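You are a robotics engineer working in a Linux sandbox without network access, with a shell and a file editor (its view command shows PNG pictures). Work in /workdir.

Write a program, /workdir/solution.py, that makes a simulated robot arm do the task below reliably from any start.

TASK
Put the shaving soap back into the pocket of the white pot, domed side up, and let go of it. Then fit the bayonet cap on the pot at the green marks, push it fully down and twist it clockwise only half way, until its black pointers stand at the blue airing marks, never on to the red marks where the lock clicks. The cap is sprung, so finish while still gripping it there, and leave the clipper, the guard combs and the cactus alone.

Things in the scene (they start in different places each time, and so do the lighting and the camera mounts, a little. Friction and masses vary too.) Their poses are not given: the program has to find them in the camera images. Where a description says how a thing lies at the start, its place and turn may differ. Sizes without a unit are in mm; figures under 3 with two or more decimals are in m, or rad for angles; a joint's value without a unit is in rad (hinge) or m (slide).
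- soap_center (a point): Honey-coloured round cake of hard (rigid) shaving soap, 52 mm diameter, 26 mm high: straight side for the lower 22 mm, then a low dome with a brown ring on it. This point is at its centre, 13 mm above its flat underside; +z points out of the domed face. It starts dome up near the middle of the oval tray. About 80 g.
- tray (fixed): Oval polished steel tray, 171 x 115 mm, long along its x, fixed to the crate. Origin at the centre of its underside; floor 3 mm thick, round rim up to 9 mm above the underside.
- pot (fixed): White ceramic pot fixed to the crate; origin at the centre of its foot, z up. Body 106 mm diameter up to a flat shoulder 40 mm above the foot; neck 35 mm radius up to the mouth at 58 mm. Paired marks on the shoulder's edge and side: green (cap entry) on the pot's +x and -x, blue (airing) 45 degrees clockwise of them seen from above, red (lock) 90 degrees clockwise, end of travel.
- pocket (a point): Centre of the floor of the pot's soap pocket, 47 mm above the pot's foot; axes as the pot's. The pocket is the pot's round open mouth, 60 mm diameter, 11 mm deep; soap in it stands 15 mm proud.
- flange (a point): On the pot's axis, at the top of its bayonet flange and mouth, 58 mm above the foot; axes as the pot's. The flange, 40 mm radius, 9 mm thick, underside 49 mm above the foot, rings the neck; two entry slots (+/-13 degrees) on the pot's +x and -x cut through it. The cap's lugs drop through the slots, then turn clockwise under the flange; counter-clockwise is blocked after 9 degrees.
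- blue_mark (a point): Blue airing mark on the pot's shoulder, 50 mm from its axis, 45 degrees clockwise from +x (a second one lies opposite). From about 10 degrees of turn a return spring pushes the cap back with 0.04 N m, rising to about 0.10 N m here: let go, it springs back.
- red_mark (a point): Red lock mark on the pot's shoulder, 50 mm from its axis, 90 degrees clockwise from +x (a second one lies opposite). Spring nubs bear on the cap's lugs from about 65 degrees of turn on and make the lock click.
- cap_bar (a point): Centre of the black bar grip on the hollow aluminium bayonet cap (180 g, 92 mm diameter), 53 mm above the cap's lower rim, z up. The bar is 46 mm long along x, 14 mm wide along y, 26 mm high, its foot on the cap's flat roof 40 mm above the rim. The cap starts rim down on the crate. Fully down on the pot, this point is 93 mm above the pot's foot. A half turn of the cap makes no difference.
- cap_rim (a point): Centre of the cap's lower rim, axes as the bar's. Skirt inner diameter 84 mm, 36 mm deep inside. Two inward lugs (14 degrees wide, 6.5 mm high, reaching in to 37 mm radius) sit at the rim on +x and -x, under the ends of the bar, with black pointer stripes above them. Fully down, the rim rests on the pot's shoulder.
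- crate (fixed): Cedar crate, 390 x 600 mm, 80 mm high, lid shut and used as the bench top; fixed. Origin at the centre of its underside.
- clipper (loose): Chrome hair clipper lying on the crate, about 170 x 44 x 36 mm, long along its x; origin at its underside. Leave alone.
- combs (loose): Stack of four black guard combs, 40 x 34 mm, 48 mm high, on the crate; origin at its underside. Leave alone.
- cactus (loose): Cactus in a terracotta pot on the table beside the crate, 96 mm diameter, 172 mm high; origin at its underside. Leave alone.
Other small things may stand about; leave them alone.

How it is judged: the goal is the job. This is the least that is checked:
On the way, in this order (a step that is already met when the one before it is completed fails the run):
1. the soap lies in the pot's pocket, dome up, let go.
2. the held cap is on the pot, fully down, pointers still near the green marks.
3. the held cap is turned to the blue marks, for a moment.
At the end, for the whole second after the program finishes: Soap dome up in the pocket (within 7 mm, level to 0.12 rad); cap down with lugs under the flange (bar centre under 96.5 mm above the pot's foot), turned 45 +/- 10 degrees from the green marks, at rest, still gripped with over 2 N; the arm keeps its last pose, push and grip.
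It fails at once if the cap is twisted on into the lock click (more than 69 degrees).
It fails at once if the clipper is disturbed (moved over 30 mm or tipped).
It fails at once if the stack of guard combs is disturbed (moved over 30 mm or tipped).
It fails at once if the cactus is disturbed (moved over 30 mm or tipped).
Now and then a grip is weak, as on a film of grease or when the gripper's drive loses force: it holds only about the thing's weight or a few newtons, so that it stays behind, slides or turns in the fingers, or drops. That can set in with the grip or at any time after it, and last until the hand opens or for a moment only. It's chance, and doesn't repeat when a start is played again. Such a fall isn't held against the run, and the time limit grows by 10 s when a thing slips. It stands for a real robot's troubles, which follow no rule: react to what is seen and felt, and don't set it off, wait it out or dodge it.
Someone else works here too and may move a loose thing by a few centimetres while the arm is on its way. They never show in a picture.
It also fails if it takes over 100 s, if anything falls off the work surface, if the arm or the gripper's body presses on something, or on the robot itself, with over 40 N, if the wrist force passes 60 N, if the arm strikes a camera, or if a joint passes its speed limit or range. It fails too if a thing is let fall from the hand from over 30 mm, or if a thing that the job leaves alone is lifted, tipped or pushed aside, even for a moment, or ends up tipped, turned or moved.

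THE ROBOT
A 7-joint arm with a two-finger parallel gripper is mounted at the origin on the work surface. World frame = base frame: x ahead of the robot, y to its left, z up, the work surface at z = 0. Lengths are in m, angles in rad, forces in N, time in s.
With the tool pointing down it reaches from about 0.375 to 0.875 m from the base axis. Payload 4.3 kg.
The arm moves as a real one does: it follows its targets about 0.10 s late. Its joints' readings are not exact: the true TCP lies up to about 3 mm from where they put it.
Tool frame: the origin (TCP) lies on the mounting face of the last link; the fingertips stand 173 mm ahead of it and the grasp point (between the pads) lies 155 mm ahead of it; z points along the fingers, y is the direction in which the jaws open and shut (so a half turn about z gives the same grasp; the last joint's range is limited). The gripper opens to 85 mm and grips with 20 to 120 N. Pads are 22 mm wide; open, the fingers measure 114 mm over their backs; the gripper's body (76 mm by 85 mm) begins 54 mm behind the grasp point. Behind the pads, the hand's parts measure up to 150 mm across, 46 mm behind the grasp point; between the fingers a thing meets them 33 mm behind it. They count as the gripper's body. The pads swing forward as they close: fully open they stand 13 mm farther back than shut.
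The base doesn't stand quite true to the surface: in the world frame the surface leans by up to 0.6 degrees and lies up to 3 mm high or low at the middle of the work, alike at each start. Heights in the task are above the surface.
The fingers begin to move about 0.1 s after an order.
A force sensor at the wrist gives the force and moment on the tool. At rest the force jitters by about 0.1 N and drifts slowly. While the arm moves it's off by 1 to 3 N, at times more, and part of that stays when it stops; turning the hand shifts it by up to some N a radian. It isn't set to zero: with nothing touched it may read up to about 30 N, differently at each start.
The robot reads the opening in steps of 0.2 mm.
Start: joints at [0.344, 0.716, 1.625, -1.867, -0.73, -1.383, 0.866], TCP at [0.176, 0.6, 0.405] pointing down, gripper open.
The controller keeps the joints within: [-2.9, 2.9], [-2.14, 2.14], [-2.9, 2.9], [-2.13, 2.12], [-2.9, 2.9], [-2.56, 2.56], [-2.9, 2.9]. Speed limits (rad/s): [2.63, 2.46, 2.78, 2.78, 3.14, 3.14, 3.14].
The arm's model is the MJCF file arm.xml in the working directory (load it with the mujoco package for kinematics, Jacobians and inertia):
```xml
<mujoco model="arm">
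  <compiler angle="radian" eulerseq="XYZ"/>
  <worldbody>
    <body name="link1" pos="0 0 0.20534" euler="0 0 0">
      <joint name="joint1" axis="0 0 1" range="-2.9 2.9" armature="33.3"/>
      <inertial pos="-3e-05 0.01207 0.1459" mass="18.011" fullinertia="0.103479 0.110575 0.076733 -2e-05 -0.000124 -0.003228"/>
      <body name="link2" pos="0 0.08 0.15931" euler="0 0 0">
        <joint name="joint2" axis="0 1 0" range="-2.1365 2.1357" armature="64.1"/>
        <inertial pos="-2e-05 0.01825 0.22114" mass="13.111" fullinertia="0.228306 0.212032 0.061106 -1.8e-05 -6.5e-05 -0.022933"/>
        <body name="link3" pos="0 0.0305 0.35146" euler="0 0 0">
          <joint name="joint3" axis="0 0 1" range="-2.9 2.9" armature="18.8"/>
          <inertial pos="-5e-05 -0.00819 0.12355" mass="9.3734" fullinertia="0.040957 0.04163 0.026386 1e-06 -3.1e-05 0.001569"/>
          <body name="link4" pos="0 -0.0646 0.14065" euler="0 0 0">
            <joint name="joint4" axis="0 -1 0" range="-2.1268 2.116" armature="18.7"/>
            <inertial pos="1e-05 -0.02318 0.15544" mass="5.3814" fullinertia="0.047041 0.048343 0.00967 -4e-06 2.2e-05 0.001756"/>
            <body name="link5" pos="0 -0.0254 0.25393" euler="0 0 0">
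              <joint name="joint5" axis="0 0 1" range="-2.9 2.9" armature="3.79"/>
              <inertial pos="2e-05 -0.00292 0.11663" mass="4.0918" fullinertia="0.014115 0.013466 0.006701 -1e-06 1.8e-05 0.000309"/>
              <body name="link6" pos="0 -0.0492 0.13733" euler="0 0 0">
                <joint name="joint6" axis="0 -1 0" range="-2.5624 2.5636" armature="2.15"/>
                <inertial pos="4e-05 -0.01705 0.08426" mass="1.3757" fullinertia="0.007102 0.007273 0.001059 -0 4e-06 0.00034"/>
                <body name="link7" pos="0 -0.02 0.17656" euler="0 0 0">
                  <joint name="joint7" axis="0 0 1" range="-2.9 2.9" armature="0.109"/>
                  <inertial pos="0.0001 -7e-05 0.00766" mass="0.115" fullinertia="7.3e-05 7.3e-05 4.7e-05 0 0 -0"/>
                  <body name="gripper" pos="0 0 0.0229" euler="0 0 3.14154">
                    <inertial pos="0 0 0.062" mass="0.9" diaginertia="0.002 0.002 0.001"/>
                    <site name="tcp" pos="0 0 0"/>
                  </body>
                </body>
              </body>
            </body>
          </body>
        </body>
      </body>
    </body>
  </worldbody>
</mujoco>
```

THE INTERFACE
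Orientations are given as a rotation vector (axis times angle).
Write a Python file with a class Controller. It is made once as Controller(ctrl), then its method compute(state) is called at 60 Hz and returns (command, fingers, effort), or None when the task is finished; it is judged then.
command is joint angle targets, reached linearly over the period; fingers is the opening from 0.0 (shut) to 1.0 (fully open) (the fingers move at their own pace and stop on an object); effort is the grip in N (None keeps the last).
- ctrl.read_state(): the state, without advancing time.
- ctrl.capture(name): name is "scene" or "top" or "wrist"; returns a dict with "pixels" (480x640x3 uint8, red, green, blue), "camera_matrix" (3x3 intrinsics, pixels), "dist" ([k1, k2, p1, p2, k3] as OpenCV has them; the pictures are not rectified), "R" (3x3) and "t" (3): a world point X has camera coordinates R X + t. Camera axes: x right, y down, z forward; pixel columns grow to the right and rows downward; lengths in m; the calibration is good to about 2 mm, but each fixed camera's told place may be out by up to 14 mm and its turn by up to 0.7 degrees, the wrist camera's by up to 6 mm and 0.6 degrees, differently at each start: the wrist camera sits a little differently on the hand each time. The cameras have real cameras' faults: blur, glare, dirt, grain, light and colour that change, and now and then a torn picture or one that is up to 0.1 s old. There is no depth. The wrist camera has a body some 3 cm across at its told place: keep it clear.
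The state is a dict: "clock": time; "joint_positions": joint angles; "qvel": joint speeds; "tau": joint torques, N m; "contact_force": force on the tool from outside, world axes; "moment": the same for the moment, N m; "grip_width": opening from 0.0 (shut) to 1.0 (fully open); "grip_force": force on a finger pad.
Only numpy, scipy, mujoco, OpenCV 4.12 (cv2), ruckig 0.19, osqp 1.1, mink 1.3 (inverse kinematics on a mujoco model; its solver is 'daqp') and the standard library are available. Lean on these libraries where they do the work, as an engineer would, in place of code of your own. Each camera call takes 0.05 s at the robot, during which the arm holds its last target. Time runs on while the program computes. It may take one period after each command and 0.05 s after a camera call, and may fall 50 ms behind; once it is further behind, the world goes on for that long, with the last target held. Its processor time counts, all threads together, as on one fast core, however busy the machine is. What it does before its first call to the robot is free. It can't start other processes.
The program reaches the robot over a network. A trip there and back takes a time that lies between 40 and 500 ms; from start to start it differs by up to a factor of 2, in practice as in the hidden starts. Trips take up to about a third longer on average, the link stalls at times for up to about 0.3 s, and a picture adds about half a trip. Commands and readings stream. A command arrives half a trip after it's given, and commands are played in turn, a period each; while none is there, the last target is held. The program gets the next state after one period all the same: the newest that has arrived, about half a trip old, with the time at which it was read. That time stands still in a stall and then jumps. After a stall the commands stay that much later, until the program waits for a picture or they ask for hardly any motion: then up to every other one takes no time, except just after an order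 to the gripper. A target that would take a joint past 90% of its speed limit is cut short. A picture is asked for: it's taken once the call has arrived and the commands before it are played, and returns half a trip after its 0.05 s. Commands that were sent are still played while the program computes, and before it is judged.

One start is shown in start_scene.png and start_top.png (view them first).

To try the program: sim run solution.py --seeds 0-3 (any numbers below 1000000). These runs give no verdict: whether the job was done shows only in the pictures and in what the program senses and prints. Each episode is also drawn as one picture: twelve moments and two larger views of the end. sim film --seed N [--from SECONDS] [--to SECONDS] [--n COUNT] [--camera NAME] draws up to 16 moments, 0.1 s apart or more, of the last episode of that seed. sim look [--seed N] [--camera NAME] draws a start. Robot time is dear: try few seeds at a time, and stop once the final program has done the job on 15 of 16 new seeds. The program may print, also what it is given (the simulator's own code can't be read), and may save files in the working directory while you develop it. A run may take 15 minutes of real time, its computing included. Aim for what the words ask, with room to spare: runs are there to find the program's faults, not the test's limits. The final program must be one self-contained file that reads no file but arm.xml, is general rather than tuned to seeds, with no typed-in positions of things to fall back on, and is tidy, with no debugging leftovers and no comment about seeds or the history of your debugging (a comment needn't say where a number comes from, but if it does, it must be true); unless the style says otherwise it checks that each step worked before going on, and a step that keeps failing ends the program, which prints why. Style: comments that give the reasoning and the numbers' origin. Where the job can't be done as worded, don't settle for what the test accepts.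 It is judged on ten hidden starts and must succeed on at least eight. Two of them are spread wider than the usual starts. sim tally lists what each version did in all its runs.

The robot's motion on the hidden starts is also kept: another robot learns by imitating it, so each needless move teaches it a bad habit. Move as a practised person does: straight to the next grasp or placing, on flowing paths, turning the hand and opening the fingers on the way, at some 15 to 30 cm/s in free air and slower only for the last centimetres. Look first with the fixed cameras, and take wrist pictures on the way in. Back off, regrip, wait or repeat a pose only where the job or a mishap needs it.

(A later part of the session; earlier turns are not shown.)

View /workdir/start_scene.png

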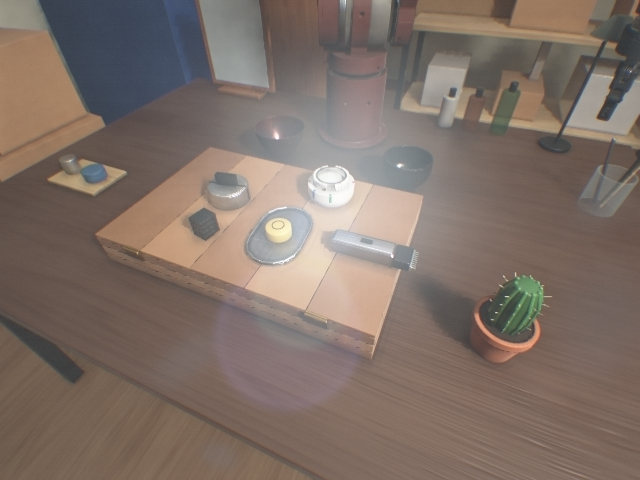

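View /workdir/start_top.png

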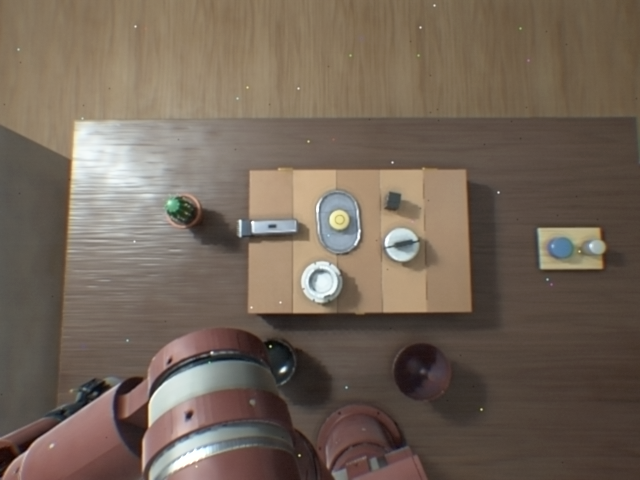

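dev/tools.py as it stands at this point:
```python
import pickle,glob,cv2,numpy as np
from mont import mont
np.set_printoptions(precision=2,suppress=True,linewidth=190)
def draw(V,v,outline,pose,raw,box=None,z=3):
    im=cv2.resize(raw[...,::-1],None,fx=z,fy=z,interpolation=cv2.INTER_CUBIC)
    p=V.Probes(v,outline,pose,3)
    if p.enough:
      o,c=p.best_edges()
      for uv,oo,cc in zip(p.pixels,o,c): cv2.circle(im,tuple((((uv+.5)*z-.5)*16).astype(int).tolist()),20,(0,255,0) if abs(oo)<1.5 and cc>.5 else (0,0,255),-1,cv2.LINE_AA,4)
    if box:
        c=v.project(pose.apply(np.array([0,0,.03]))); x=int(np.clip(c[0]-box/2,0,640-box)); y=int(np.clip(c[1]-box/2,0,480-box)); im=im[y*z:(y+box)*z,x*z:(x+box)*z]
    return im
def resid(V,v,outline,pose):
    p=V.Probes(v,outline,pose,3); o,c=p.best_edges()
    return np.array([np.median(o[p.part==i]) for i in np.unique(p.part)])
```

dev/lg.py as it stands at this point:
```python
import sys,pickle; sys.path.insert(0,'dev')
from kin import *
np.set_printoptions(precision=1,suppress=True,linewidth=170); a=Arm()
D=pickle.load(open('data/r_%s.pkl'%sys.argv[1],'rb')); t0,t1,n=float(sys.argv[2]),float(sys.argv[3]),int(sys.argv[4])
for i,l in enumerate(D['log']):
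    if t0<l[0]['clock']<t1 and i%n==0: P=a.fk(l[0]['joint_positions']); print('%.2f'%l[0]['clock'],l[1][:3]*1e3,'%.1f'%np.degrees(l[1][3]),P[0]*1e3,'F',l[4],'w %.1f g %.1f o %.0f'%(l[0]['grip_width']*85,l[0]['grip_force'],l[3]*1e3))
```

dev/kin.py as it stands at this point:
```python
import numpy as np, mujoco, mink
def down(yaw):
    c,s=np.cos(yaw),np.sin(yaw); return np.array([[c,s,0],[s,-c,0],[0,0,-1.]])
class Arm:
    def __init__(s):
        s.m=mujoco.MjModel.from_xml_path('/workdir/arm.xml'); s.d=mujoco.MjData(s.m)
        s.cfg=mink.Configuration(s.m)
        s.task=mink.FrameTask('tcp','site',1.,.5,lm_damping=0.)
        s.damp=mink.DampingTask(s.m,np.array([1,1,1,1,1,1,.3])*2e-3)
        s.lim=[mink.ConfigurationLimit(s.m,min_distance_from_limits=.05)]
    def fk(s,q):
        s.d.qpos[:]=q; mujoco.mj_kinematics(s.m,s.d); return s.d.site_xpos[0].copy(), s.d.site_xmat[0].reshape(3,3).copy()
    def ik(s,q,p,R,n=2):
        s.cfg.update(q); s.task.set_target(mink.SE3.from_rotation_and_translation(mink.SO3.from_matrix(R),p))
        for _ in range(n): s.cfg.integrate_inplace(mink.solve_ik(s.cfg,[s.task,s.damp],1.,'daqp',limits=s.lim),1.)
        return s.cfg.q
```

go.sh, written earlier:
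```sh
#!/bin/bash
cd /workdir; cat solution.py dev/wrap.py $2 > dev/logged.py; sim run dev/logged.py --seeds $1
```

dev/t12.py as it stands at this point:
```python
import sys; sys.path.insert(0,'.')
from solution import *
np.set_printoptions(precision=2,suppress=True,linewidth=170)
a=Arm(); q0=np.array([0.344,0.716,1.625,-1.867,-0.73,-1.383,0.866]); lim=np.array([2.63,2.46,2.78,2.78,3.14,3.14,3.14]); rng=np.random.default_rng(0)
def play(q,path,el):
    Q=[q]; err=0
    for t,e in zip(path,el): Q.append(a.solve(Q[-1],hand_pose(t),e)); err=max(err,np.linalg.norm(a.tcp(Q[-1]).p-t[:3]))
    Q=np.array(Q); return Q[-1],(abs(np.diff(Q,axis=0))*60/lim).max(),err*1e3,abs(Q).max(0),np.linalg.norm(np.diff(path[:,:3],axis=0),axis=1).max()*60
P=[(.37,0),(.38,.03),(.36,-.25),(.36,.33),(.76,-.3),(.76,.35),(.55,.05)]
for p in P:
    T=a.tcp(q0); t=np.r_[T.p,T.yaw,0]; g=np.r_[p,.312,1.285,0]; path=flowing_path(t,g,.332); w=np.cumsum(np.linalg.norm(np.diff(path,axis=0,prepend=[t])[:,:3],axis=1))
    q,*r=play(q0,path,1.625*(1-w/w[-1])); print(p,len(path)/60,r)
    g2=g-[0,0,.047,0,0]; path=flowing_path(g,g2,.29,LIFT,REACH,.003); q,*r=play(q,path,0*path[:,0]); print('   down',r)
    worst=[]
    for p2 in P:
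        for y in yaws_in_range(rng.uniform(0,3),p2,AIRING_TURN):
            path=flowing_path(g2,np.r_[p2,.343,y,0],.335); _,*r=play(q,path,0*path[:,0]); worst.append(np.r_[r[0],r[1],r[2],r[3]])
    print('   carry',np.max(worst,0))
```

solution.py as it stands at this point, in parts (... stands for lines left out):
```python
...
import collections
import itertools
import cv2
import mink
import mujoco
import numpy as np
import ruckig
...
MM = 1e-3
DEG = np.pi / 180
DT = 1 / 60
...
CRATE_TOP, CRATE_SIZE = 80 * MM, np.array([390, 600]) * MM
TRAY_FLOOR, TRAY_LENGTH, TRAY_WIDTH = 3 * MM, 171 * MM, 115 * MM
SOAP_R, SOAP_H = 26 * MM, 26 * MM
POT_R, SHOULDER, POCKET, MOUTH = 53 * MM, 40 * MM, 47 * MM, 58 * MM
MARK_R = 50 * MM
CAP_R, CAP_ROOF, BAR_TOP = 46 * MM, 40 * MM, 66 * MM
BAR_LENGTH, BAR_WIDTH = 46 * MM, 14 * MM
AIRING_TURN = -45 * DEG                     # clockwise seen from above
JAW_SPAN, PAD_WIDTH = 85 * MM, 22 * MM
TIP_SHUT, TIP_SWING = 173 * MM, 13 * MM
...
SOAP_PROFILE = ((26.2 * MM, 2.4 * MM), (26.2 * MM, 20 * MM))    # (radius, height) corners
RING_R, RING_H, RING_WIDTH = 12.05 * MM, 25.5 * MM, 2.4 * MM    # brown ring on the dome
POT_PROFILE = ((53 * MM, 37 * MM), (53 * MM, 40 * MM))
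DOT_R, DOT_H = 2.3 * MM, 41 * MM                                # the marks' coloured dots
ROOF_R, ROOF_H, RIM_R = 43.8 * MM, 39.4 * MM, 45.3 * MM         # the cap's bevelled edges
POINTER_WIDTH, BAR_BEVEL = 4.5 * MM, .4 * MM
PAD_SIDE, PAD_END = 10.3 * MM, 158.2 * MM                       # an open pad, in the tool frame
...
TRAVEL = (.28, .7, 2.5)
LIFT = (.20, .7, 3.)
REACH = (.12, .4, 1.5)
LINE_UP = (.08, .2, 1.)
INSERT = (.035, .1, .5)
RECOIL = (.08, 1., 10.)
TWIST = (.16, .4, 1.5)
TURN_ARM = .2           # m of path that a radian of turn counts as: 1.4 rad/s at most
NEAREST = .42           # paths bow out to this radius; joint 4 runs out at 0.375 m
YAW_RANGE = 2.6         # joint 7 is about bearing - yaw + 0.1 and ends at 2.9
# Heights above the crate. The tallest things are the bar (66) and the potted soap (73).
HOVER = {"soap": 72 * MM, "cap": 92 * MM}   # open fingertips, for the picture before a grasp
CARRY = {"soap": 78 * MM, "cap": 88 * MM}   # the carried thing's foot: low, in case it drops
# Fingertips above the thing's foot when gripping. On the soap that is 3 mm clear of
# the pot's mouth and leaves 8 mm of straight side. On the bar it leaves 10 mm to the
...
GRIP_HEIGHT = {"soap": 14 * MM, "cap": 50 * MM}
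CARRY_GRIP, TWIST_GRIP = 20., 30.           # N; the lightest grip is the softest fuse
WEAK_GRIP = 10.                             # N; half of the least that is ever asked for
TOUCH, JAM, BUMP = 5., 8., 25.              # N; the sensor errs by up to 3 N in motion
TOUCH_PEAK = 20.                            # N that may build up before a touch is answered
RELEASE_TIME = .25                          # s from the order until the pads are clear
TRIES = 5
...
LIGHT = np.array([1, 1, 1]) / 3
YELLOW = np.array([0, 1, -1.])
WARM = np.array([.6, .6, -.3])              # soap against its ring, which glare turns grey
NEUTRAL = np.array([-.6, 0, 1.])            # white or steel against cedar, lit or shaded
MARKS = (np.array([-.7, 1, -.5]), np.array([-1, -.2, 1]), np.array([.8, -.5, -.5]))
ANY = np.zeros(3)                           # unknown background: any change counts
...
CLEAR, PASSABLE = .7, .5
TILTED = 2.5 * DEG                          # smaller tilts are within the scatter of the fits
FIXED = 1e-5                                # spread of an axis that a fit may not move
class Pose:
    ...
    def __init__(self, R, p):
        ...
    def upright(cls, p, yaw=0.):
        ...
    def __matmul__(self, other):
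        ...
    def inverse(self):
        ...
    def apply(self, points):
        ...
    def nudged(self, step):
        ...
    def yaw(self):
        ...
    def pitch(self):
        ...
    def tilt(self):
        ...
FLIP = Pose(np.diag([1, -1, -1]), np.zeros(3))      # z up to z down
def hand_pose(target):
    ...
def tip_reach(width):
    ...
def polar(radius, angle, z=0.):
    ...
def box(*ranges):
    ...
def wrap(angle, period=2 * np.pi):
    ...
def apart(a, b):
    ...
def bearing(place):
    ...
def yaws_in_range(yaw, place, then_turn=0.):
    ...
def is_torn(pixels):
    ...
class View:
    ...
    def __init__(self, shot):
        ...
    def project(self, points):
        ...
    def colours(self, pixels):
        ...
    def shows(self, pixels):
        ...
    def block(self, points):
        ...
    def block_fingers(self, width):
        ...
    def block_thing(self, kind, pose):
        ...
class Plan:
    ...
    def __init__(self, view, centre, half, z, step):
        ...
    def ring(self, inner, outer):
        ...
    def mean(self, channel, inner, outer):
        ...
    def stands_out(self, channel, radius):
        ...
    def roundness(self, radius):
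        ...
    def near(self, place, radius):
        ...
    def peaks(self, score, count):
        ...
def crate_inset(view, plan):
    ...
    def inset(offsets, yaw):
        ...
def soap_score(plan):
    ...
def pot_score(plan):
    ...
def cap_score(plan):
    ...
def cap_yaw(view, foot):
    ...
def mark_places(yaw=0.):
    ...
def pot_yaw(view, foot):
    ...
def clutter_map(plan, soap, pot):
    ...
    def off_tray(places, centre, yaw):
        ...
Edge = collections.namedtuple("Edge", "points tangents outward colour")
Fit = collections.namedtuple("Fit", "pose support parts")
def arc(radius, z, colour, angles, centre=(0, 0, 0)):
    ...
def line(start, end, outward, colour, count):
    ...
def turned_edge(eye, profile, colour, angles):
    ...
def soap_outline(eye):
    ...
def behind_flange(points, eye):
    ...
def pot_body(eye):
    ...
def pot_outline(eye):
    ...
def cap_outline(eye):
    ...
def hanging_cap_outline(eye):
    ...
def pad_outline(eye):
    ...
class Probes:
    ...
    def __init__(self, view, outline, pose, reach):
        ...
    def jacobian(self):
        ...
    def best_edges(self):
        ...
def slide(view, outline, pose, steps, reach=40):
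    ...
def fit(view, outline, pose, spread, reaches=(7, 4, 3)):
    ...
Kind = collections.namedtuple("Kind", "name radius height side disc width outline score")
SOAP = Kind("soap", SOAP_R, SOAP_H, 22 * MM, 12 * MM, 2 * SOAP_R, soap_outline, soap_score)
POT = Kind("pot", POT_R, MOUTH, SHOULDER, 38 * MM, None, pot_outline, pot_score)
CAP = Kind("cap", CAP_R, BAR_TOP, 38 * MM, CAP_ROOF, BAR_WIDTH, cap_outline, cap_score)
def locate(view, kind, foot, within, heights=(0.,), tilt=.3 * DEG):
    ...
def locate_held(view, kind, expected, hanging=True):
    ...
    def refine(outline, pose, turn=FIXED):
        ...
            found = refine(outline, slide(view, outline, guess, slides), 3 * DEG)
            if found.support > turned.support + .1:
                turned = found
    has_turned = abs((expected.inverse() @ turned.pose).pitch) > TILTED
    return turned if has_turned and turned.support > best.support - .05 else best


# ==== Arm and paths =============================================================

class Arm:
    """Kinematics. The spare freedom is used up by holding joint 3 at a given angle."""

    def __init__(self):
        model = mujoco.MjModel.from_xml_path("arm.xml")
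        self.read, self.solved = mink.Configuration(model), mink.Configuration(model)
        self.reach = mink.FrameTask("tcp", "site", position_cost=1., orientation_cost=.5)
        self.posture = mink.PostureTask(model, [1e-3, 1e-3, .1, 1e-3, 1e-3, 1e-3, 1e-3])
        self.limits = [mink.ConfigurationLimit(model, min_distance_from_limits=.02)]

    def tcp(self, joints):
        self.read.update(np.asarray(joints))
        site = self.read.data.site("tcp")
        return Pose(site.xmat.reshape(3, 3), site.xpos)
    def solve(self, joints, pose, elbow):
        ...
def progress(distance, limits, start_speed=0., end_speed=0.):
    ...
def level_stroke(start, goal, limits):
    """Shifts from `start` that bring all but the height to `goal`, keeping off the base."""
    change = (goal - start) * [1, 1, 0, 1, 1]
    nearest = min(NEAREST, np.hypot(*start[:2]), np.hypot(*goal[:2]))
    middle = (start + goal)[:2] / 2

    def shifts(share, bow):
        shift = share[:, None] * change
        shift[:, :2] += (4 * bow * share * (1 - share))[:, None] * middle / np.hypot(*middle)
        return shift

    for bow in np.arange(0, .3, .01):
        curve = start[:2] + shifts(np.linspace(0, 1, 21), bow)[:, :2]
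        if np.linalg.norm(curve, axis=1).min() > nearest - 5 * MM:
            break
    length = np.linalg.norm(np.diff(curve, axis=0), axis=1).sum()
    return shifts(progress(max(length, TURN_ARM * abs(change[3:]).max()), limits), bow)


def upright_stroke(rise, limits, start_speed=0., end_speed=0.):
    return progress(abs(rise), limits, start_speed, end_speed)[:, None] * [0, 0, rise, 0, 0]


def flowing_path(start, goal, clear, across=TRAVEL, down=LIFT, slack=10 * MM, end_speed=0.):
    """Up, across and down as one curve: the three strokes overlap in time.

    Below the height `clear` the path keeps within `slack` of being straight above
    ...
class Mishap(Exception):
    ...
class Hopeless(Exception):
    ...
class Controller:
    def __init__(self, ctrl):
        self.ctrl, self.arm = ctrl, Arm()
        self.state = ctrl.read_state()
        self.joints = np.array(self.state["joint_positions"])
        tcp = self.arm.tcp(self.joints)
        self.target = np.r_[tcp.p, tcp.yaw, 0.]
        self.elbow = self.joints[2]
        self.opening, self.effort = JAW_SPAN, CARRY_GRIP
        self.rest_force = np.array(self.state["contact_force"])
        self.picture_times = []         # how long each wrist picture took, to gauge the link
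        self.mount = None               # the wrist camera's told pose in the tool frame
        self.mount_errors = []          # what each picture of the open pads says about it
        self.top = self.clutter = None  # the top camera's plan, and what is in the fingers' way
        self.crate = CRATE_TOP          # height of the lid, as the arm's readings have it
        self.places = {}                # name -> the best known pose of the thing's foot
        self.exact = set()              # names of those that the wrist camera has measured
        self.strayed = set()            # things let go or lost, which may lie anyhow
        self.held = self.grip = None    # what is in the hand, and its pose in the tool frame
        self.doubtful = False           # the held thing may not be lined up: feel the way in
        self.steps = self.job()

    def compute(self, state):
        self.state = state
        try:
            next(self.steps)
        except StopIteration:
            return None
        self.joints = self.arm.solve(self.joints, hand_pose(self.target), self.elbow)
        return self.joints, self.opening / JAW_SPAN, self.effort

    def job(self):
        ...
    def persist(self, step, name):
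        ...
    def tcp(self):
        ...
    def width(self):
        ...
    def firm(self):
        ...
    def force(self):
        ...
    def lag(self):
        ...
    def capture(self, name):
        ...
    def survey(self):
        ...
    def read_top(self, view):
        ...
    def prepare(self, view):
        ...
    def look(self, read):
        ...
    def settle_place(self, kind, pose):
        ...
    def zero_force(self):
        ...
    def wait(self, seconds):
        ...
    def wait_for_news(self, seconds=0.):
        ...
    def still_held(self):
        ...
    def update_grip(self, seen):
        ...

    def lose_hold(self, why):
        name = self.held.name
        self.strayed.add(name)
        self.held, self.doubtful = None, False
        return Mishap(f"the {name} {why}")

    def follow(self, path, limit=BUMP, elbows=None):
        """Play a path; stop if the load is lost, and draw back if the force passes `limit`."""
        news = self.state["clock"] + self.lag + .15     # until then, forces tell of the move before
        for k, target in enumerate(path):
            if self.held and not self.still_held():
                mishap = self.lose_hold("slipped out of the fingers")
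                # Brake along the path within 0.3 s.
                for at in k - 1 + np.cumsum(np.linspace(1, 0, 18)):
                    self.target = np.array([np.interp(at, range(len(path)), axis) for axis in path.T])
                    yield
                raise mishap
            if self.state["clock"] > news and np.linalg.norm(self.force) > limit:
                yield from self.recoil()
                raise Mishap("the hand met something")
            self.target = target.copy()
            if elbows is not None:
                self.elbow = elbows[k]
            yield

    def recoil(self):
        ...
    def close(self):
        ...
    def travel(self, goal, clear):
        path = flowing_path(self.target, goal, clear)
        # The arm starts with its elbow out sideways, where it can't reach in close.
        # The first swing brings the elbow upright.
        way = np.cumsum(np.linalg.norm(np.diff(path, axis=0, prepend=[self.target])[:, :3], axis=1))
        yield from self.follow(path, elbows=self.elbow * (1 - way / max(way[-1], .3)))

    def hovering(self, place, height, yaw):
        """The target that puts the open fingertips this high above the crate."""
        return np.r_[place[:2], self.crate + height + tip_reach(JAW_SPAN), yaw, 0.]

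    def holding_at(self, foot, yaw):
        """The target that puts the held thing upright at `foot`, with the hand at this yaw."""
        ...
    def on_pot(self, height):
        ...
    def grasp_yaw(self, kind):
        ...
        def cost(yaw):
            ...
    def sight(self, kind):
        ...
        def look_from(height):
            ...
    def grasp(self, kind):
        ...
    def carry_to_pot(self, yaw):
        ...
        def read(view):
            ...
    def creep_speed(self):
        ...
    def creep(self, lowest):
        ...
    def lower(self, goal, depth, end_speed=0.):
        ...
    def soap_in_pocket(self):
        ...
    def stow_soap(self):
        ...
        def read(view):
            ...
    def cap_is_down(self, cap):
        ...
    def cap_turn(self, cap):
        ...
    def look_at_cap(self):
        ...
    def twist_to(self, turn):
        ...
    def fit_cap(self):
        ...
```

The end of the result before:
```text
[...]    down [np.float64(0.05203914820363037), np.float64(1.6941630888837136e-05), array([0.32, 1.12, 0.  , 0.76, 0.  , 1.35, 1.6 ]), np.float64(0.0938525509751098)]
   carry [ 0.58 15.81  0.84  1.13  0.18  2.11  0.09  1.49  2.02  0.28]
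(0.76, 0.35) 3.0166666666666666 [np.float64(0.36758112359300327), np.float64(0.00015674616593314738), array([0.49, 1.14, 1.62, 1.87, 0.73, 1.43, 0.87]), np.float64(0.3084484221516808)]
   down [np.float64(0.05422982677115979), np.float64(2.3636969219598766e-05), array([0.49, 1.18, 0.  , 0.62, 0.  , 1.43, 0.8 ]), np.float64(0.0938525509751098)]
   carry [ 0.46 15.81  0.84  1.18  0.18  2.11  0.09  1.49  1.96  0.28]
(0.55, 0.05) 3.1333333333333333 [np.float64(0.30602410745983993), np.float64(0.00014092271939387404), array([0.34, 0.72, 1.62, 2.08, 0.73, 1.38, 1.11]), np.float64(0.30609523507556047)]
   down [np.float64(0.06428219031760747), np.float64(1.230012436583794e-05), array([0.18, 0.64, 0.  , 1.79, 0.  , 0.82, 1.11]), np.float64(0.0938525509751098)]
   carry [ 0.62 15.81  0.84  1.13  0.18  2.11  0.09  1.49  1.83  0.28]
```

```bash
cd /workdir; python - <<'E'
import sys; sys.path.insert(0,'.')
from solution import *
np.set_printoptions(precision=2,suppress=True,linewidth=170)
a=Arm(); a.posture.set_cost([1e-3,1e-3,3,1e-3,1e-3,1e-3,1e-3])
for el in (1.6,1.,.5,0,-.3,-.5,-.7,-.9,-1.2,-1.6):
    o=[]
    for z in (.265,.31,.39):
        q=np.array([0,.6,el,-1.8,0,-.7,0.])
        for _ in range(30): q=a.solve(q,hand_pose(np.r_[.55,0,z,0,0]),el)
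        q55=q.copy()
        for r in np.arange(.55,.25,-.002):
            q=a.solve(q,hand_pose(np.r_[r,0,z,0,0]),el)
            if q[3]<-2.09: break
        o.append(round(r,3))
    qn=q.copy(); q=q55.copy()
    for r in np.arange(.55,.86,.005): q=a.solve(q,hand_pose(np.r_[r,0,.3,0,0]),el)
    print(el,o,'near',qn,'mid',q55,'far',q,a.tcp(q).p)
sh=None
E
python - <<'E'
import sys; sys.path.insert(0,'/workdir/dev'); sys.path.insert(0,'/workdir')
import os; os.chdir('/workdir')
from solution import *; from tools import *
sh=pickle.load(open('data/p0.pkl','rb'))['top']; R=[]
for k in range(10,66):
    sh['pixels']=cv2.imread(f'data/look/top_{k}.png')[...,::-1].copy(); c=Controller.__new__(Controller); c.places={}; c.read_top(View(sh)); R.append([np.hypot(*c.places[n].p[:2]) for n in('soap','pot','cap')])
R=np.sort(np.array(R),0)*1e3; print(R[:6].T,R[-3:].T)
E
```

```text
1.6 [np.float64(0.55), np.float64(0.55), np.float64(0.546)] near [-1.04  0.49  1.6  -2.09 -0.54 -1.13  0.82] mid [-1.04  0.5   1.6  -2.08 -0.56 -1.14  0.82] far [-0.5   1.26  1.6  -1.01 -1.32 -1.76  0.54] [ 0.85 -0.    0.3 ]
1.0 [np.float64(0.55), np.float64(0.544), np.float64(0.502)] near [-0.69  0.25  1.   -2.09 -0.26 -0.93  0.46] mid [-0.66  0.35  1.   -1.97 -0.35 -1.    0.51] far [-0.31  1.09  1.   -0.87 -0.84 -1.5   0.39] [ 0.85 -0.    0.3 ]
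0.5 [np.float64(0.51), np.float64(0.492), np.float64(0.45)] near [-0.31  0.2   0.5  -2.09 -0.12 -0.88  0.26] mid [-0.29  0.37  0.5  -1.84 -0.21 -0.98  0.3 ] far [-0.09  1.11  0.5  -0.65 -0.45 -1.45  0.2 ] [ 0.85 -0.    0.3 ]
0 [np.float64(0.442), np.float64(0.43), np.float64(0.394)] near [ 0.12  0.2  -0.   -2.09  0.   -0.85  0.12] mid [ 0.09  0.47  0.   -1.69 -0.   -0.99  0.09] far [ 0.06  1.23  0.   -0.42 -0.   -1.49  0.06] [ 0.85 -0.    0.3 ]
-0.3 [np.float64(0.398), np.float64(0.39), np.float64(0.36)] near [ 0.4   0.22 -0.3  -2.09  0.09 -0.84  0.05] mid [ 0.29  0.56 -0.3  -1.59  0.19 -1.02 -0.07] far [ 0.09  1.31 -0.3  -0.32  0.29 -1.52  0.  ] [ 0.85 -0.    0.3 ]
-0.5 [np.float64(0.37), np.float64(0.364), np.float64(0.338)] near [ 0.59  0.25 -0.5  -2.09  0.16 -0.83 -0.  ] mid [ 0.4   0.65 -0.5  -1.53  0.34 -1.05 -0.19] far [ 0.1   1.36 -0.5  -0.28  0.49 -1.54 -0.03] [ 0.85 -0.    0.3 ]
-0.7 [np.float64(0.344), np.float64(0.34), np.float64(0.318)] near [ 0.77  0.3  -0.7  -2.09  0.26 -0.83 -0.08] mid [ 0.49  0.75 -0.7  -1.48  0.51 -1.11 -0.31] far [ 0.1   1.4  -0.7  -0.25  0.69 -1.55 -0.05] [ 0.85 -0.    0.3 ]
-0.9 [np.float64(0.322), np.float64(0.318), np.float64(0.298)] near [ 0.94  0.37 -0.9  -2.09  0.39 -0.85 -0.19] mid [ 0.55  0.87 -0.9  -1.43  0.7  -1.18 -0.44] far [ 0.1   1.43 -0.9  -0.23  0.89 -1.57 -0.08] [ 0.85 -0.    0.3 ]
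-1.2 [np.float64(0.306), np.float64(0.294), np.float64(0.27)] near [ 1.07  0.59 -1.2  -2.09  0.7  -0.94 -0.52] mid [ 0.59  1.07 -1.2  -1.38  0.99 -1.35 -0.63] far [ 0.08  1.48 -1.2  -0.21  1.19 -1.59 -0.12] [ 0.85 -0.    0.3 ]
-1.6 [np.float64(0.304), np.float64(0.29), np.float64(0.25)] near [ 0.89  1.1  -1.6  -2.09  1.14 -1.36 -1.16] mid [ 0.54  1.35 -1.6  -1.36  1.36 -1.65 -0.83] far [ 0.04  1.52 -1.6  -0.21  1.59 -1.62 -0.17] [0.85 0.   0.3 ]
[[495.4  495.56 501.38 502.05 507.43 507.72]
 [463.47 478.15 481.25 483.92 485.41 490.31]
 [437.76 451.5  452.56 459.09 464.02 465.3 ]] [[666.2  667.5  691.61]
 [654.03 662.62 667.08]
 [697.54 704.06 739.45]]
```

```bash
cd /workdir; python - <<'E'
s=open('/workdir/solution.py').read()
def rep(a,b):
    global s
    assert a in s,a
    s=s.replace(a,b)
def between(a,b,new):
    global s
    i=s.index(a); j=s.index(b,i); s=s[:i]+new+s[j:]
rep("NEAREST = .42           # paths bow out to this radius; joint 4 runs out at 0.375 m","UNWIND = (1.2, 2., 6.)  # the same for joint 3, in rad\nNEAREST = .47           # paths bow out to this radius, rather than fold the arm up")
rep("# ==== Arm and paths =============================================================\n",'''# ==== Arm and paths =============================================================

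def elbow_for(radius):
    """Joint 3: upright, but leaning over close to the base, with a rounded onset.

    By the arm's model, joint 4 runs out at 0.44 m with joint 3 at 0, and at 0.37 m with it at -0.5.
    """
    return -6 * .01 * np.logaddexp(0, (NEAREST - radius) / .01)

''')
rep("        self.elbow = self.joints[2]\n","""        # The arm starts with its elbow out sideways; it comes upright during the first swing.
        self.unwinding = iter(self.joints[2] * (1 - progress(abs(self.joints[2]), UNWIND)))
""")
rep("        self.joints = self.arm.solve(self.joints, hand_pose(self.target), self.elbow)","""        elbow = next(self.unwinding, 0.) + elbow_for(np.hypot(*self.target[:2]))
        self.joints = self.arm.solve(self.joints, hand_pose(self.target), elbow)""")
rep("limit=BUMP, elbows=None","limit=BUMP")
rep("""            if elbows is not None:
                self.elbow = elbows[k]
""","")
between("        path = flowing_path(self.target, goal, clear)\n","    def hovering","        yield from self.follow(flowing_path(self.target, goal, clear))\n\n")
open('/workdir/solution.py','w').write(s)
t=open('dev/t12.py').read()
t=t.replace("hand_pose(t),e))","hand_pose(t),e+elbow_for(np.hypot(*t[:2]))))").replace("1.625*(1-w/w[-1])","np.r_[1.625*(1-progress(1.625,UNWIND)),np.zeros(400)]").replace("(.36,.33),","(.36,.33),(.47,.3),(.46,-.2),")
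t=t.replace("print(p,len(path)/60,r)","print(p,round(len(path)/60,2),np.hstack(r))").replace("print('   down',r)","print('   down',np.hstack(r))")
open('dev/t12.py','w').write(t)
E
python dev/t12.py
```

```text
(0.37, 0) 3.03 [0.69 0.   1.03 0.72 1.62 2.05 0.73 1.38 1.61 0.33]
   down [0.11 0.   0.58 0.66 0.6  2.06 0.65 0.69 1.78 0.09]
   carry [0.72 0.   0.88 1.13 0.6  2.06 0.65 1.49 2.35 0.28]
(0.38, 0.03) 2.93 [0.68 0.   0.99 0.72 1.62 2.05 0.73 1.38 1.47 0.32]
   down [0.1  0.   0.61 0.64 0.53 2.05 0.57 0.69 1.62 0.09]
   carry [0.7  0.   0.85 1.13 0.6  2.05 0.57 1.49 2.56 0.28]
(0.36, -0.25) 4.55 [0.43 0.   0.73 0.72 1.62 2.   0.73 1.38 1.91 0.41]
   down [0.08 0.   0.35 0.55 0.19 2.03 0.19 0.69 1.96 0.09]
   carry [0.62 0.   0.85 1.13 0.6  2.03 0.38 1.49 2.26 0.3 ]
(0.36, 0.33) 1.92 [0.44 0.   0.81 0.72 1.62 2.02 0.73 1.38 0.87 0.31]
   down [1.1  0.   0.85 0.56 0.04 1.97 0.03 0.73 0.45 0.09]
   carry [0.54 0.   0.88 1.13 0.6  2.03 0.38 1.49 2.55 0.3 ]
(0.47, 0.3) 2.25 [0.43 0.   0.66 0.72 1.62 1.94 0.73 1.38 0.87 0.31]
   down [0.06 0.   0.66 0.65 0.   1.77 0.   0.82 0.63 0.09]
   carry [0.77 0.   0.85 1.13 0.6  2.03 0.38 1.49 2.78 0.3 ]
(0.46, -0.2) 3.93 [0.43 0.   0.64 0.72 1.62 1.92 0.73 1.38 1.6  0.34]
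   down [0.07 0.   0.31 0.57 0.   1.93 0.   0.75 1.6  0.09]
   carry [0.55 0.   0.85 1.13 0.6  2.03 0.38 1.49 2.47 0.29]
(0.76, -0.3) 4.58 [0.45 0.   0.61 1.08 1.62 2.01 0.73 1.38 1.6  0.31]
   down [0.05 0.   0.32 1.12 0.   0.76 0.   1.35 1.6  0.09]
   carry [0.56 0.   0.85 1.13 0.6  2.03 0.38 1.49 1.95 0.28]
(0.76, 0.35) 3.02 [0.43 0.   0.68 1.14 1.62 1.87 0.73 1.44 0.87 0.31]
   down [0.05 0.   0.49 1.18 0.   0.62 0.   1.43 0.8  0.09]
   carry [0.5  0.   0.85 1.18 0.6  2.03 0.38 1.49 2.17 0.28]
(0.55, 0.05) 3.13 [0.44 0.   0.6  0.72 1.62 2.   0.73 1.38 1.11 0.31]
   down [0.06 0.   0.18 0.64 0.   1.79 0.   0.82 1.11 0.09]
   carry [0.54 0.   0.85 1.13 0.6  2.03 0.38 1.49 2.1  0.28]
```

```bash
cd /workdir; python - <<'E'
s=open('/workdir/solution.py').read()
def between(a,b,new):
    global s
    i=s.index(a); j=s.index(b,i); s=s[:i]+new+s[j:]
between("    for bow in np.arange","\n\ndef upright_stroke",'''    shares = np.linspace(0, 1, 201)
    for bow in np.arange(0, .3, .01):
        curve = start[:2] + shifts(shares, bow)[:, :2]
        if np.linalg.norm(curve, axis=1).min() > nearest - 5 * MM:
            break
    # Pace it by the way along the curve, or by the turn where that takes longer.
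    steps = np.linalg.norm(np.diff(curve, axis=0), axis=1)
    way = np.r_[0, np.cumsum(np.maximum(steps, TURN_ARM * abs(change[3:]).max() * shares[1] + 1e-9))]
    return shifts(np.interp(progress(way[-1], limits), way / way[-1], shares), bow)
''')
open('/workdir/solution.py','w').write(s)
import sys; sys.path.insert(0,'dev'); sys.path.insert(0,'.')
from solution import *; from tools import *
sh=pickle.load(open('data/p0.pkl','rb'))['top']
for k in range(10,66):
    sh['pixels']=cv2.imread(f'data/look/top_{k}.png')[...,::-1].copy(); c=Controller.__new__(Controller); c.places={}; c.read_top(View(sh))
    r=[np.hypot(*c.places[n].p[:2]) for n in('soap','pot','cap')]
    if r[2]<.455 or r[1]<.47: print(k,np.array(r))
E
python dev/t12.py | grep -v down | head -8
```

```text
21 [0.63 0.62 0.45]
26 [0.59 0.62 0.45]
29 [0.55 0.46 0.5 ]
40 [0.61 0.55 0.44]
(0.37, 0) 3.02 [0.71 0.   1.01 0.72 1.62 2.07 0.73 1.38 1.61 0.31]
   carry [0.72 0.   0.88 1.13 0.6  2.06 0.65 1.49 2.35 0.28]
(0.38, 0.03) 2.92 [0.69 0.   0.98 0.72 1.62 2.07 0.73 1.38 1.47 0.31]
   carry [0.7  0.   0.85 1.13 0.6  2.05 0.57 1.49 2.56 0.28]
(0.36, -0.25) 4.5 [0.43 0.   0.65 0.72 1.62 2.   0.73 1.38 1.91 0.31]
   carry [0.62 0.   0.85 1.13 0.6  2.03 0.38 1.49 2.26 0.28]
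(0.36, 0.33) 1.92 [0.44 0.   0.81 0.72 1.62 2.02 0.73 1.38 0.87 0.31]
   carry [0.54 0.   0.88 1.13 0.6  2.03 0.38 1.49 2.55 0.28]
```

```bash
cd /workdir; dev/go.sh 29,40,54,56
```

```text
seed 29: ran (25.48 s, 0.12 s of it while the program computed)
  peaks (forces smoothed over 0.04 s; joint_speed as a share of its limit): {'wrist_N': 35.02, 'joint_speed': 0.44}
  printed:
      1.1 lag 0.56 {'soap': array([522.5, 157.5]), 'cap': array([ 450. , -182.5]), 'pot': array([457.5,  -7.5])} capyaw 162
    id 208997
      4.7 look x1 | [522.  158.3  85.4] y-0.0 t0.0 s0.91
      8.9 look x1 | [457.2  -5.1 162.3] y73.7 t0.1 s0.78 | [452.6  -6.7  83. ] y164.0 t0.0 s0.92
            vs expected [1.  0.2 1.4] pitch -0.0 grip 21.0 N 50.6 mm F [ 0.1 -0.2 -0.9] dpot [-4.4 -0.   3. ]
     10.2 entry servo err [0.1 0.5]
     12.1 look x1 | [450.2  -8.8 127.2] y-0.0 t3.1 s0.82 | [452.5  -6.7  82.7] y164.0 t0.0 s0.95
     14.7 look x1 | [ 445.1 -184.5   84. ] y166.6 t0.0 s0.84
     18.9 look x1 | [453.2  -6.1 172.7] y-15.8 t0.0 s0.78 | [453.   -6.4  82.7] y164.0 t0.0 s0.93
            vs expected [0.6 0.2 1.8] pitch 0.0 grip 20.8 N 13.3 mm F [ 0.1  0.1 -1.7] dpot [ 0.5  0.3 -0. ]
     20.4 entry servo err [ 0.1 -0.4]
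     21.4 creep True foot-seat 1.1 [-0.4  0.5 12. ] r 0.45
     24.0 look x1 | [453.5  -6.8 122.8] y-60.2 t0.0 s0.88
            vs expected [ 0.4  0.3 -1. ] pitch 0.0 grip 29.9 N 13.3 mm F [ 1.2  0.1 25.1] dpot [ 0.5 -0.4 40.1]
    Done: the cap is held 44.5 degrees from the green marks.
    mount [-2.8  1.8 -3.5 -2.5  1.8 -4.1 -2.7  1.8 -3.6 -2.9  1.7 -3.5]
seed 40: ran (24.77 s, 0.07 s of it while the program computed)
  peaks (forces smoothed over 0.04 s; joint_speed as a share of its limit): {'wrist_N': 16.42, 'joint_speed': 0.52}
  printed:
      0.6 lag 0.34 {'soap': array([595. ,  97.5]), 'cap': array([425. ,  -2.5]), 'pot': array([ 485. , -217.5])} capyaw 126
    id 237913
      4.3 look x1 | [609.1 106.1  84.2] y-0.0 t0.0 s0.88
      8.6 look x1 | [ 497.5 -207.9  160.2] y73.6 t0.1 s0.74 | [ 496.4 -213.5   82.3] y149.4 t0.0 s0.97
            vs expected [ 0.6 -0.3  1. ] pitch 0.0 grip 21.0 N 50.6 mm F [-0.  -0.2 -0.8] dpot [-2.8 -4.6  2.3]
      9.7 entry servo err [0.5 0.4]
     11.3 look x1 | [ 494.2 -214.5  127.7] y-0.0 t2.5 s0.85 | [ 496.5 -213.6   82.3] y149.4 t0.0 s0.97
     14.2 look x1 | [433.9   6.   83.2] y126.7 t0.0 s0.93
     18.2 look x1 | [ 496.1 -213.   169.8] y-30.5 t0.1 s0.90 | [ 496.7 -212.4   82.3] y149.4 t0.0 s1.00
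            vs expected [-0.   0.1 -0.4] pitch 0.0 grip 21.0 N 13.3 mm F [-0.4  0.1 -1.9] dpot [0.2 1.2 0. ]
     19.4 entry servo err [0.4 0.1]
     21.0 creep True foot-seat -0.6 [-0.9  0.7  8.5] r 0.54
     23.4 look x1 | [ 497.2 -212.6  121. ] y-75.2 t0.0 s1.00
            vs expected [ 0.1  0.2 -0.8] pitch 0.0 grip 31.0 N 13.1 mm F [ 3.1  0.1 10.8] dpot [ 0.5 -0.2 38.6]
    Done: the cap is held 44.8 degrees from the green marks.
    mount [-0.7 -3.   4.2 -0.1 -2.9  3.1 -0.4 -2.9  3.5 -0.2 -2.9  3.3]
seed 54: ran (27.31 s, 0.12 s of it while the program computed)
  peaks (forces smoothed over 0.04 s; joint_speed as a share of its limit): {'wrist_N': 24.78, 'joint_speed': 0.44}; upsets: ['cap was moved 30 mm at 7.5 s']
  printed:
      1.1 lag 0.51 {'soap': array([482.5, 157.5]), 'cap': array([547.5, -47.5]), 'pot': array([ 462.5, -205. ])} capyaw 56
    id 192918
      4.5 look x1 | [471.6 172.5  87. ] y-0.0 t0.0 s0.84
      9.3 look x1 | [ 450.7 -190.9  162.8] y73.5 t0.0 s0.82 | [ 452.2 -194.2   83.2] y4.8 t0.0 s0.89
            vs expected [-0.5 -0.1  0.8] pitch -0.0 grip 21.0 N 50.6 mm F [-0.1  0.  -0.4] dpot [ 0.7 -4.2  3.2]
     10.7 entry servo err [0.4 0. ]
     12.6 look x1 | [ 450.6 -196.3  126.8] y-0.0 t0.0 s0.78 | [ 452.3 -194.1   83. ] y4.8 t0.0 s0.90
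     14.7 look x1 | [515.8 -59.2  82.3] y52.8 t0.0 s0.83
     18.9 look x1 | [ 453.6 -192.   174.9] y4.3 t0.1 s0.83 | [ 452.8 -194.    83. ] y4.7 t0.0 s0.96
            vs expected [0.4 0.8 1.8] pitch 0.0 grip 21.5 N 13.3 mm F [-0.6  0.7 -1.9] dpot [ 0.5  0.2 -0. ]
     20.6 entry servo err [-0.  -0.3]
     23.2 creep True foot-seat -0.7 [0.3 1.5 5.5] r 0.49
     25.8 look x1 | [ 453.3 -194.5  122.1] y-39.7 t0.1 s0.93
            vs expected [-0.1 -0.2 -0.1] pitch 0.0 grip 30.3 N 13.3 mm F [-1.9 -0.6 20. ] dpot [ 0.5 -0.5 39.1]
    Done: the cap is held 44.6 degrees from the green marks.
    mount [ 0.6 -2.1  3.9  1.1 -2.1  3.   0.7 -2.1  3.4  0.9 -2.1  3.2]
seed 56: ran (28.64 s, 0.07 s of it while the program computed)
  peaks (forces smoothed over 0.04 s; joint_speed as a share of its limit): {'wrist_N': 26.4, 'joint_speed': 0.45}
  printed:
      1.1 lag 0.49 {'soap': array([580. ,  37.5]), 'cap': array([ 532.5, -225. ]), 'pot': array([540., 200.])} capyaw 50
    id 232080
      5.1 look x1 | [571.1  51.1  84.5] y-0.0 t0.0 s0.93
      9.3 look x1 | [531.4 214.  162.2] y73.7 t0.1 s0.95 | [528.5 208.5  82.8] y14.8 t0.0 s0.97
            vs expected [-0.3  0.   2.5] pitch -0.0 grip 21.1 N 50.6 mm F [-0.1 -0.  -1. ] dpot [-2.6 -5.   2.8]
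     10.7 entry servo err [ 0.3 -0.4]
     12.6 look x1 | [527.5 206.5 127.4] y-0.0 t0.0 s0.96 | [528.5 208.3  82.4] y14.8 t0.0 s0.98
     15.6 look x1 | [ 520.2 -212.    82.4] y47.7 t0.0 s0.90
     20.6 look x1 | [527.1 208.9 169.8] y14.6 t0.0 s0.77 | [528.6 208.3  82.4] y14.7 t0.0 s0.95
            vs expected [-0.5  0.7 -0.2] pitch -0.0 grip 19.9 N 13.3 mm F [-0.4 -0.6 -1.7] dpot [0.1 0.  0. ]
     22.1 entry servo err [0.  0.7]
     24.5 creep True foot-seat -0.8 [0.  0.5 5. ] r 0.57
     27.2 look x1 | [528.8 208.6 122.6] y-30.3 t0.1 s0.90
            vs expected [-0.8 -0.1  1.1] pitch -0.0 grip 31.6 N 13.3 mm F [-1.   1.  27.5] dpot [ 0.2  0.3 40.1]
    Done: the cap is held 44.9 degrees from the green marks.
    mount [4.2 2.9 2.3 4.7 2.8 1.3 4.7 2.9 1.5 4.6 2.8 1.8]
seed 29 drawn, picture: /workdir/pics/film_21_29.png
seed 40 drawn, picture: /workdir/pics/film_21_40.png
seed 54 drawn, picture: /workdir/pics/film_21_54.png
seed 56 drawn, picture: /workdir/pics/film_21_56.png
4 run
```

```bash
cd /workdir; python dev/lg.py 208997 20.6 22.4 6; python - <<'E'
import sys,pickle; sys.path.insert(0,'dev')
from kin import *; import cv2
a=Arm(); im=np.full((800,1500,3),255,np.uint8)
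for row,id in enumerate((208997,237913,192918,232080)):
    L=pickle.load(open(f'/workdir/data/r_{id}.pkl','rb'))['log']; t=np.array([l[0]['clock'] for l in L]); F=np.array([np.linalg.norm(l[4]) for l in L])
    t,iu=np.unique(t,return_index=True); P=np.array([a.fk(L[i][0]['joint_positions'])[0] for i in iu]); F=F[iu]
    T=np.arange(t[0],t[-1],.05); Pi=np.array([np.interp(T,t,P[:,k]) for k in range(3)]).T; v=np.linalg.norm(np.gradient(Pi,.05,axis=0),axis=1)
    y0=row*200+190
    for x,y,c in ((T,v*500,(255,0,0)),(t,F*3,(0,0,255)),(T,(Pi[:,2]-.25)*1000,(0,150,0))): cv2.polylines(im,[np.c_[x*52,y0-y].astype(np.int32)],False,c,1,cv2.LINE_AA)
    cv2.line(im,(0,y0-150),(1500,y0-150),(200,200,200))
cv2.imwrite('pics/m.png',im)
E
```

View /workdir/pics/m.png

View /workdir/pics/film_21_40.png

```text
20.67 [452.7  -6.5 348.6] -16.1 [452.6  -6.9 357.4] F [ 0.1 -0.1 -0. ] w 13.3 g 20.8 o 0
20.77 [452.7  -6.5 347. ] -16.1 [452.6  -6.9 355.6] F [-0.3 -0.3 -0. ] w 13.3 g 20.8 o 0
20.87 [452.7  -6.5 346.1] -16.1 [452.6  -6.9 353.9] F [-0.1 -0.   0.4] w 13.3 g 20.8 o 0
20.95 [452.7  -6.5 345.8] -16.1 [452.7  -6.7 352.4] F [ 0.2 -0.1  0.5] w 13.3 g 20.8 o 0
21.06 [452.7  -6.5 345.7] -16.1 [452.7  -6.4 350.5] F [ 0.2 -0.1  0.5] w 13.3 g 20.8 o 0
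21.17 [452.7  -6.5 345.6] -16.1 [452.7  -6.4 348.5] F [-0.4 -0.  -0.1] w 13.3 g 20.8 o 0
21.27 [452.7  -6.5 345.5] -16.1 [452.7  -6.4 346.9] F [-0.2  0.1 -0.2] w 13.3 g 20.8 o 0
21.37 [452.7  -6.5 345.8] -16.1 [452.7  -6.4 345.8] F [-0.4  0.5 12. ] w 13.3 g 22.4 o 0
21.47 [452.7  -6.5 345.8] -16.1 [452.7  -6.4 345.8] F [-4.4  2.5 32. ] w 13.3 g 25.0 o 0
21.52 [452.7  -6.5 345.8] -16.1 [452.7  -6.4 345.8] F [-4.4  2.8 32.3] w 13.3 g 25.0 o 0
21.66 [452.7  -6.5 345.8] -16.2 [452.7  -6.4 345.8] F [-4.3  2.6 32.2] w 13.3 g 25.1 o 0
21.77 [452.7  -6.5 345.8] -16.8 [452.7  -6.4 345.8] F [-4.6  2.5 32.3] w 13.3 g 25.1 o 0
21.86 [452.7  -6.5 345.8] -18.3 [452.7  -6.4 345.8] F [-5.1  2.8 35.8] w 13.3 g 30.5 o 0
21.95 [452.7  -6.5 345.8] -21.0 [452.7  -6.4 345.8] F [-5.   2.8 35.9] w 13.3 g 30.5 o 0
22.05 [452.7  -6.5 345.8] -24.7 [452.7  -6.4 345.8] F [-5.1  2.9 36. ] w 13.3 g 30.5 o 0
22.17 [452.7  -6.5 345.8] -29.1 [452.7  -6.4 345.8] F [-5.   3.  35.7] w 13.3 g 30.5 o 0
22.27 [452.7  -6.5 345.8] -33.6 [452.7  -6.4 345.8] F [-4.8  2.9 36.3] w 13.3 g 30.6 o 0
22.34 [452.7  -6.5 345.8] -38.2 [452.7  -6.4 345.8] F [ 0.4  0.  32.8] w 13.3 g 30.1 o 0
```

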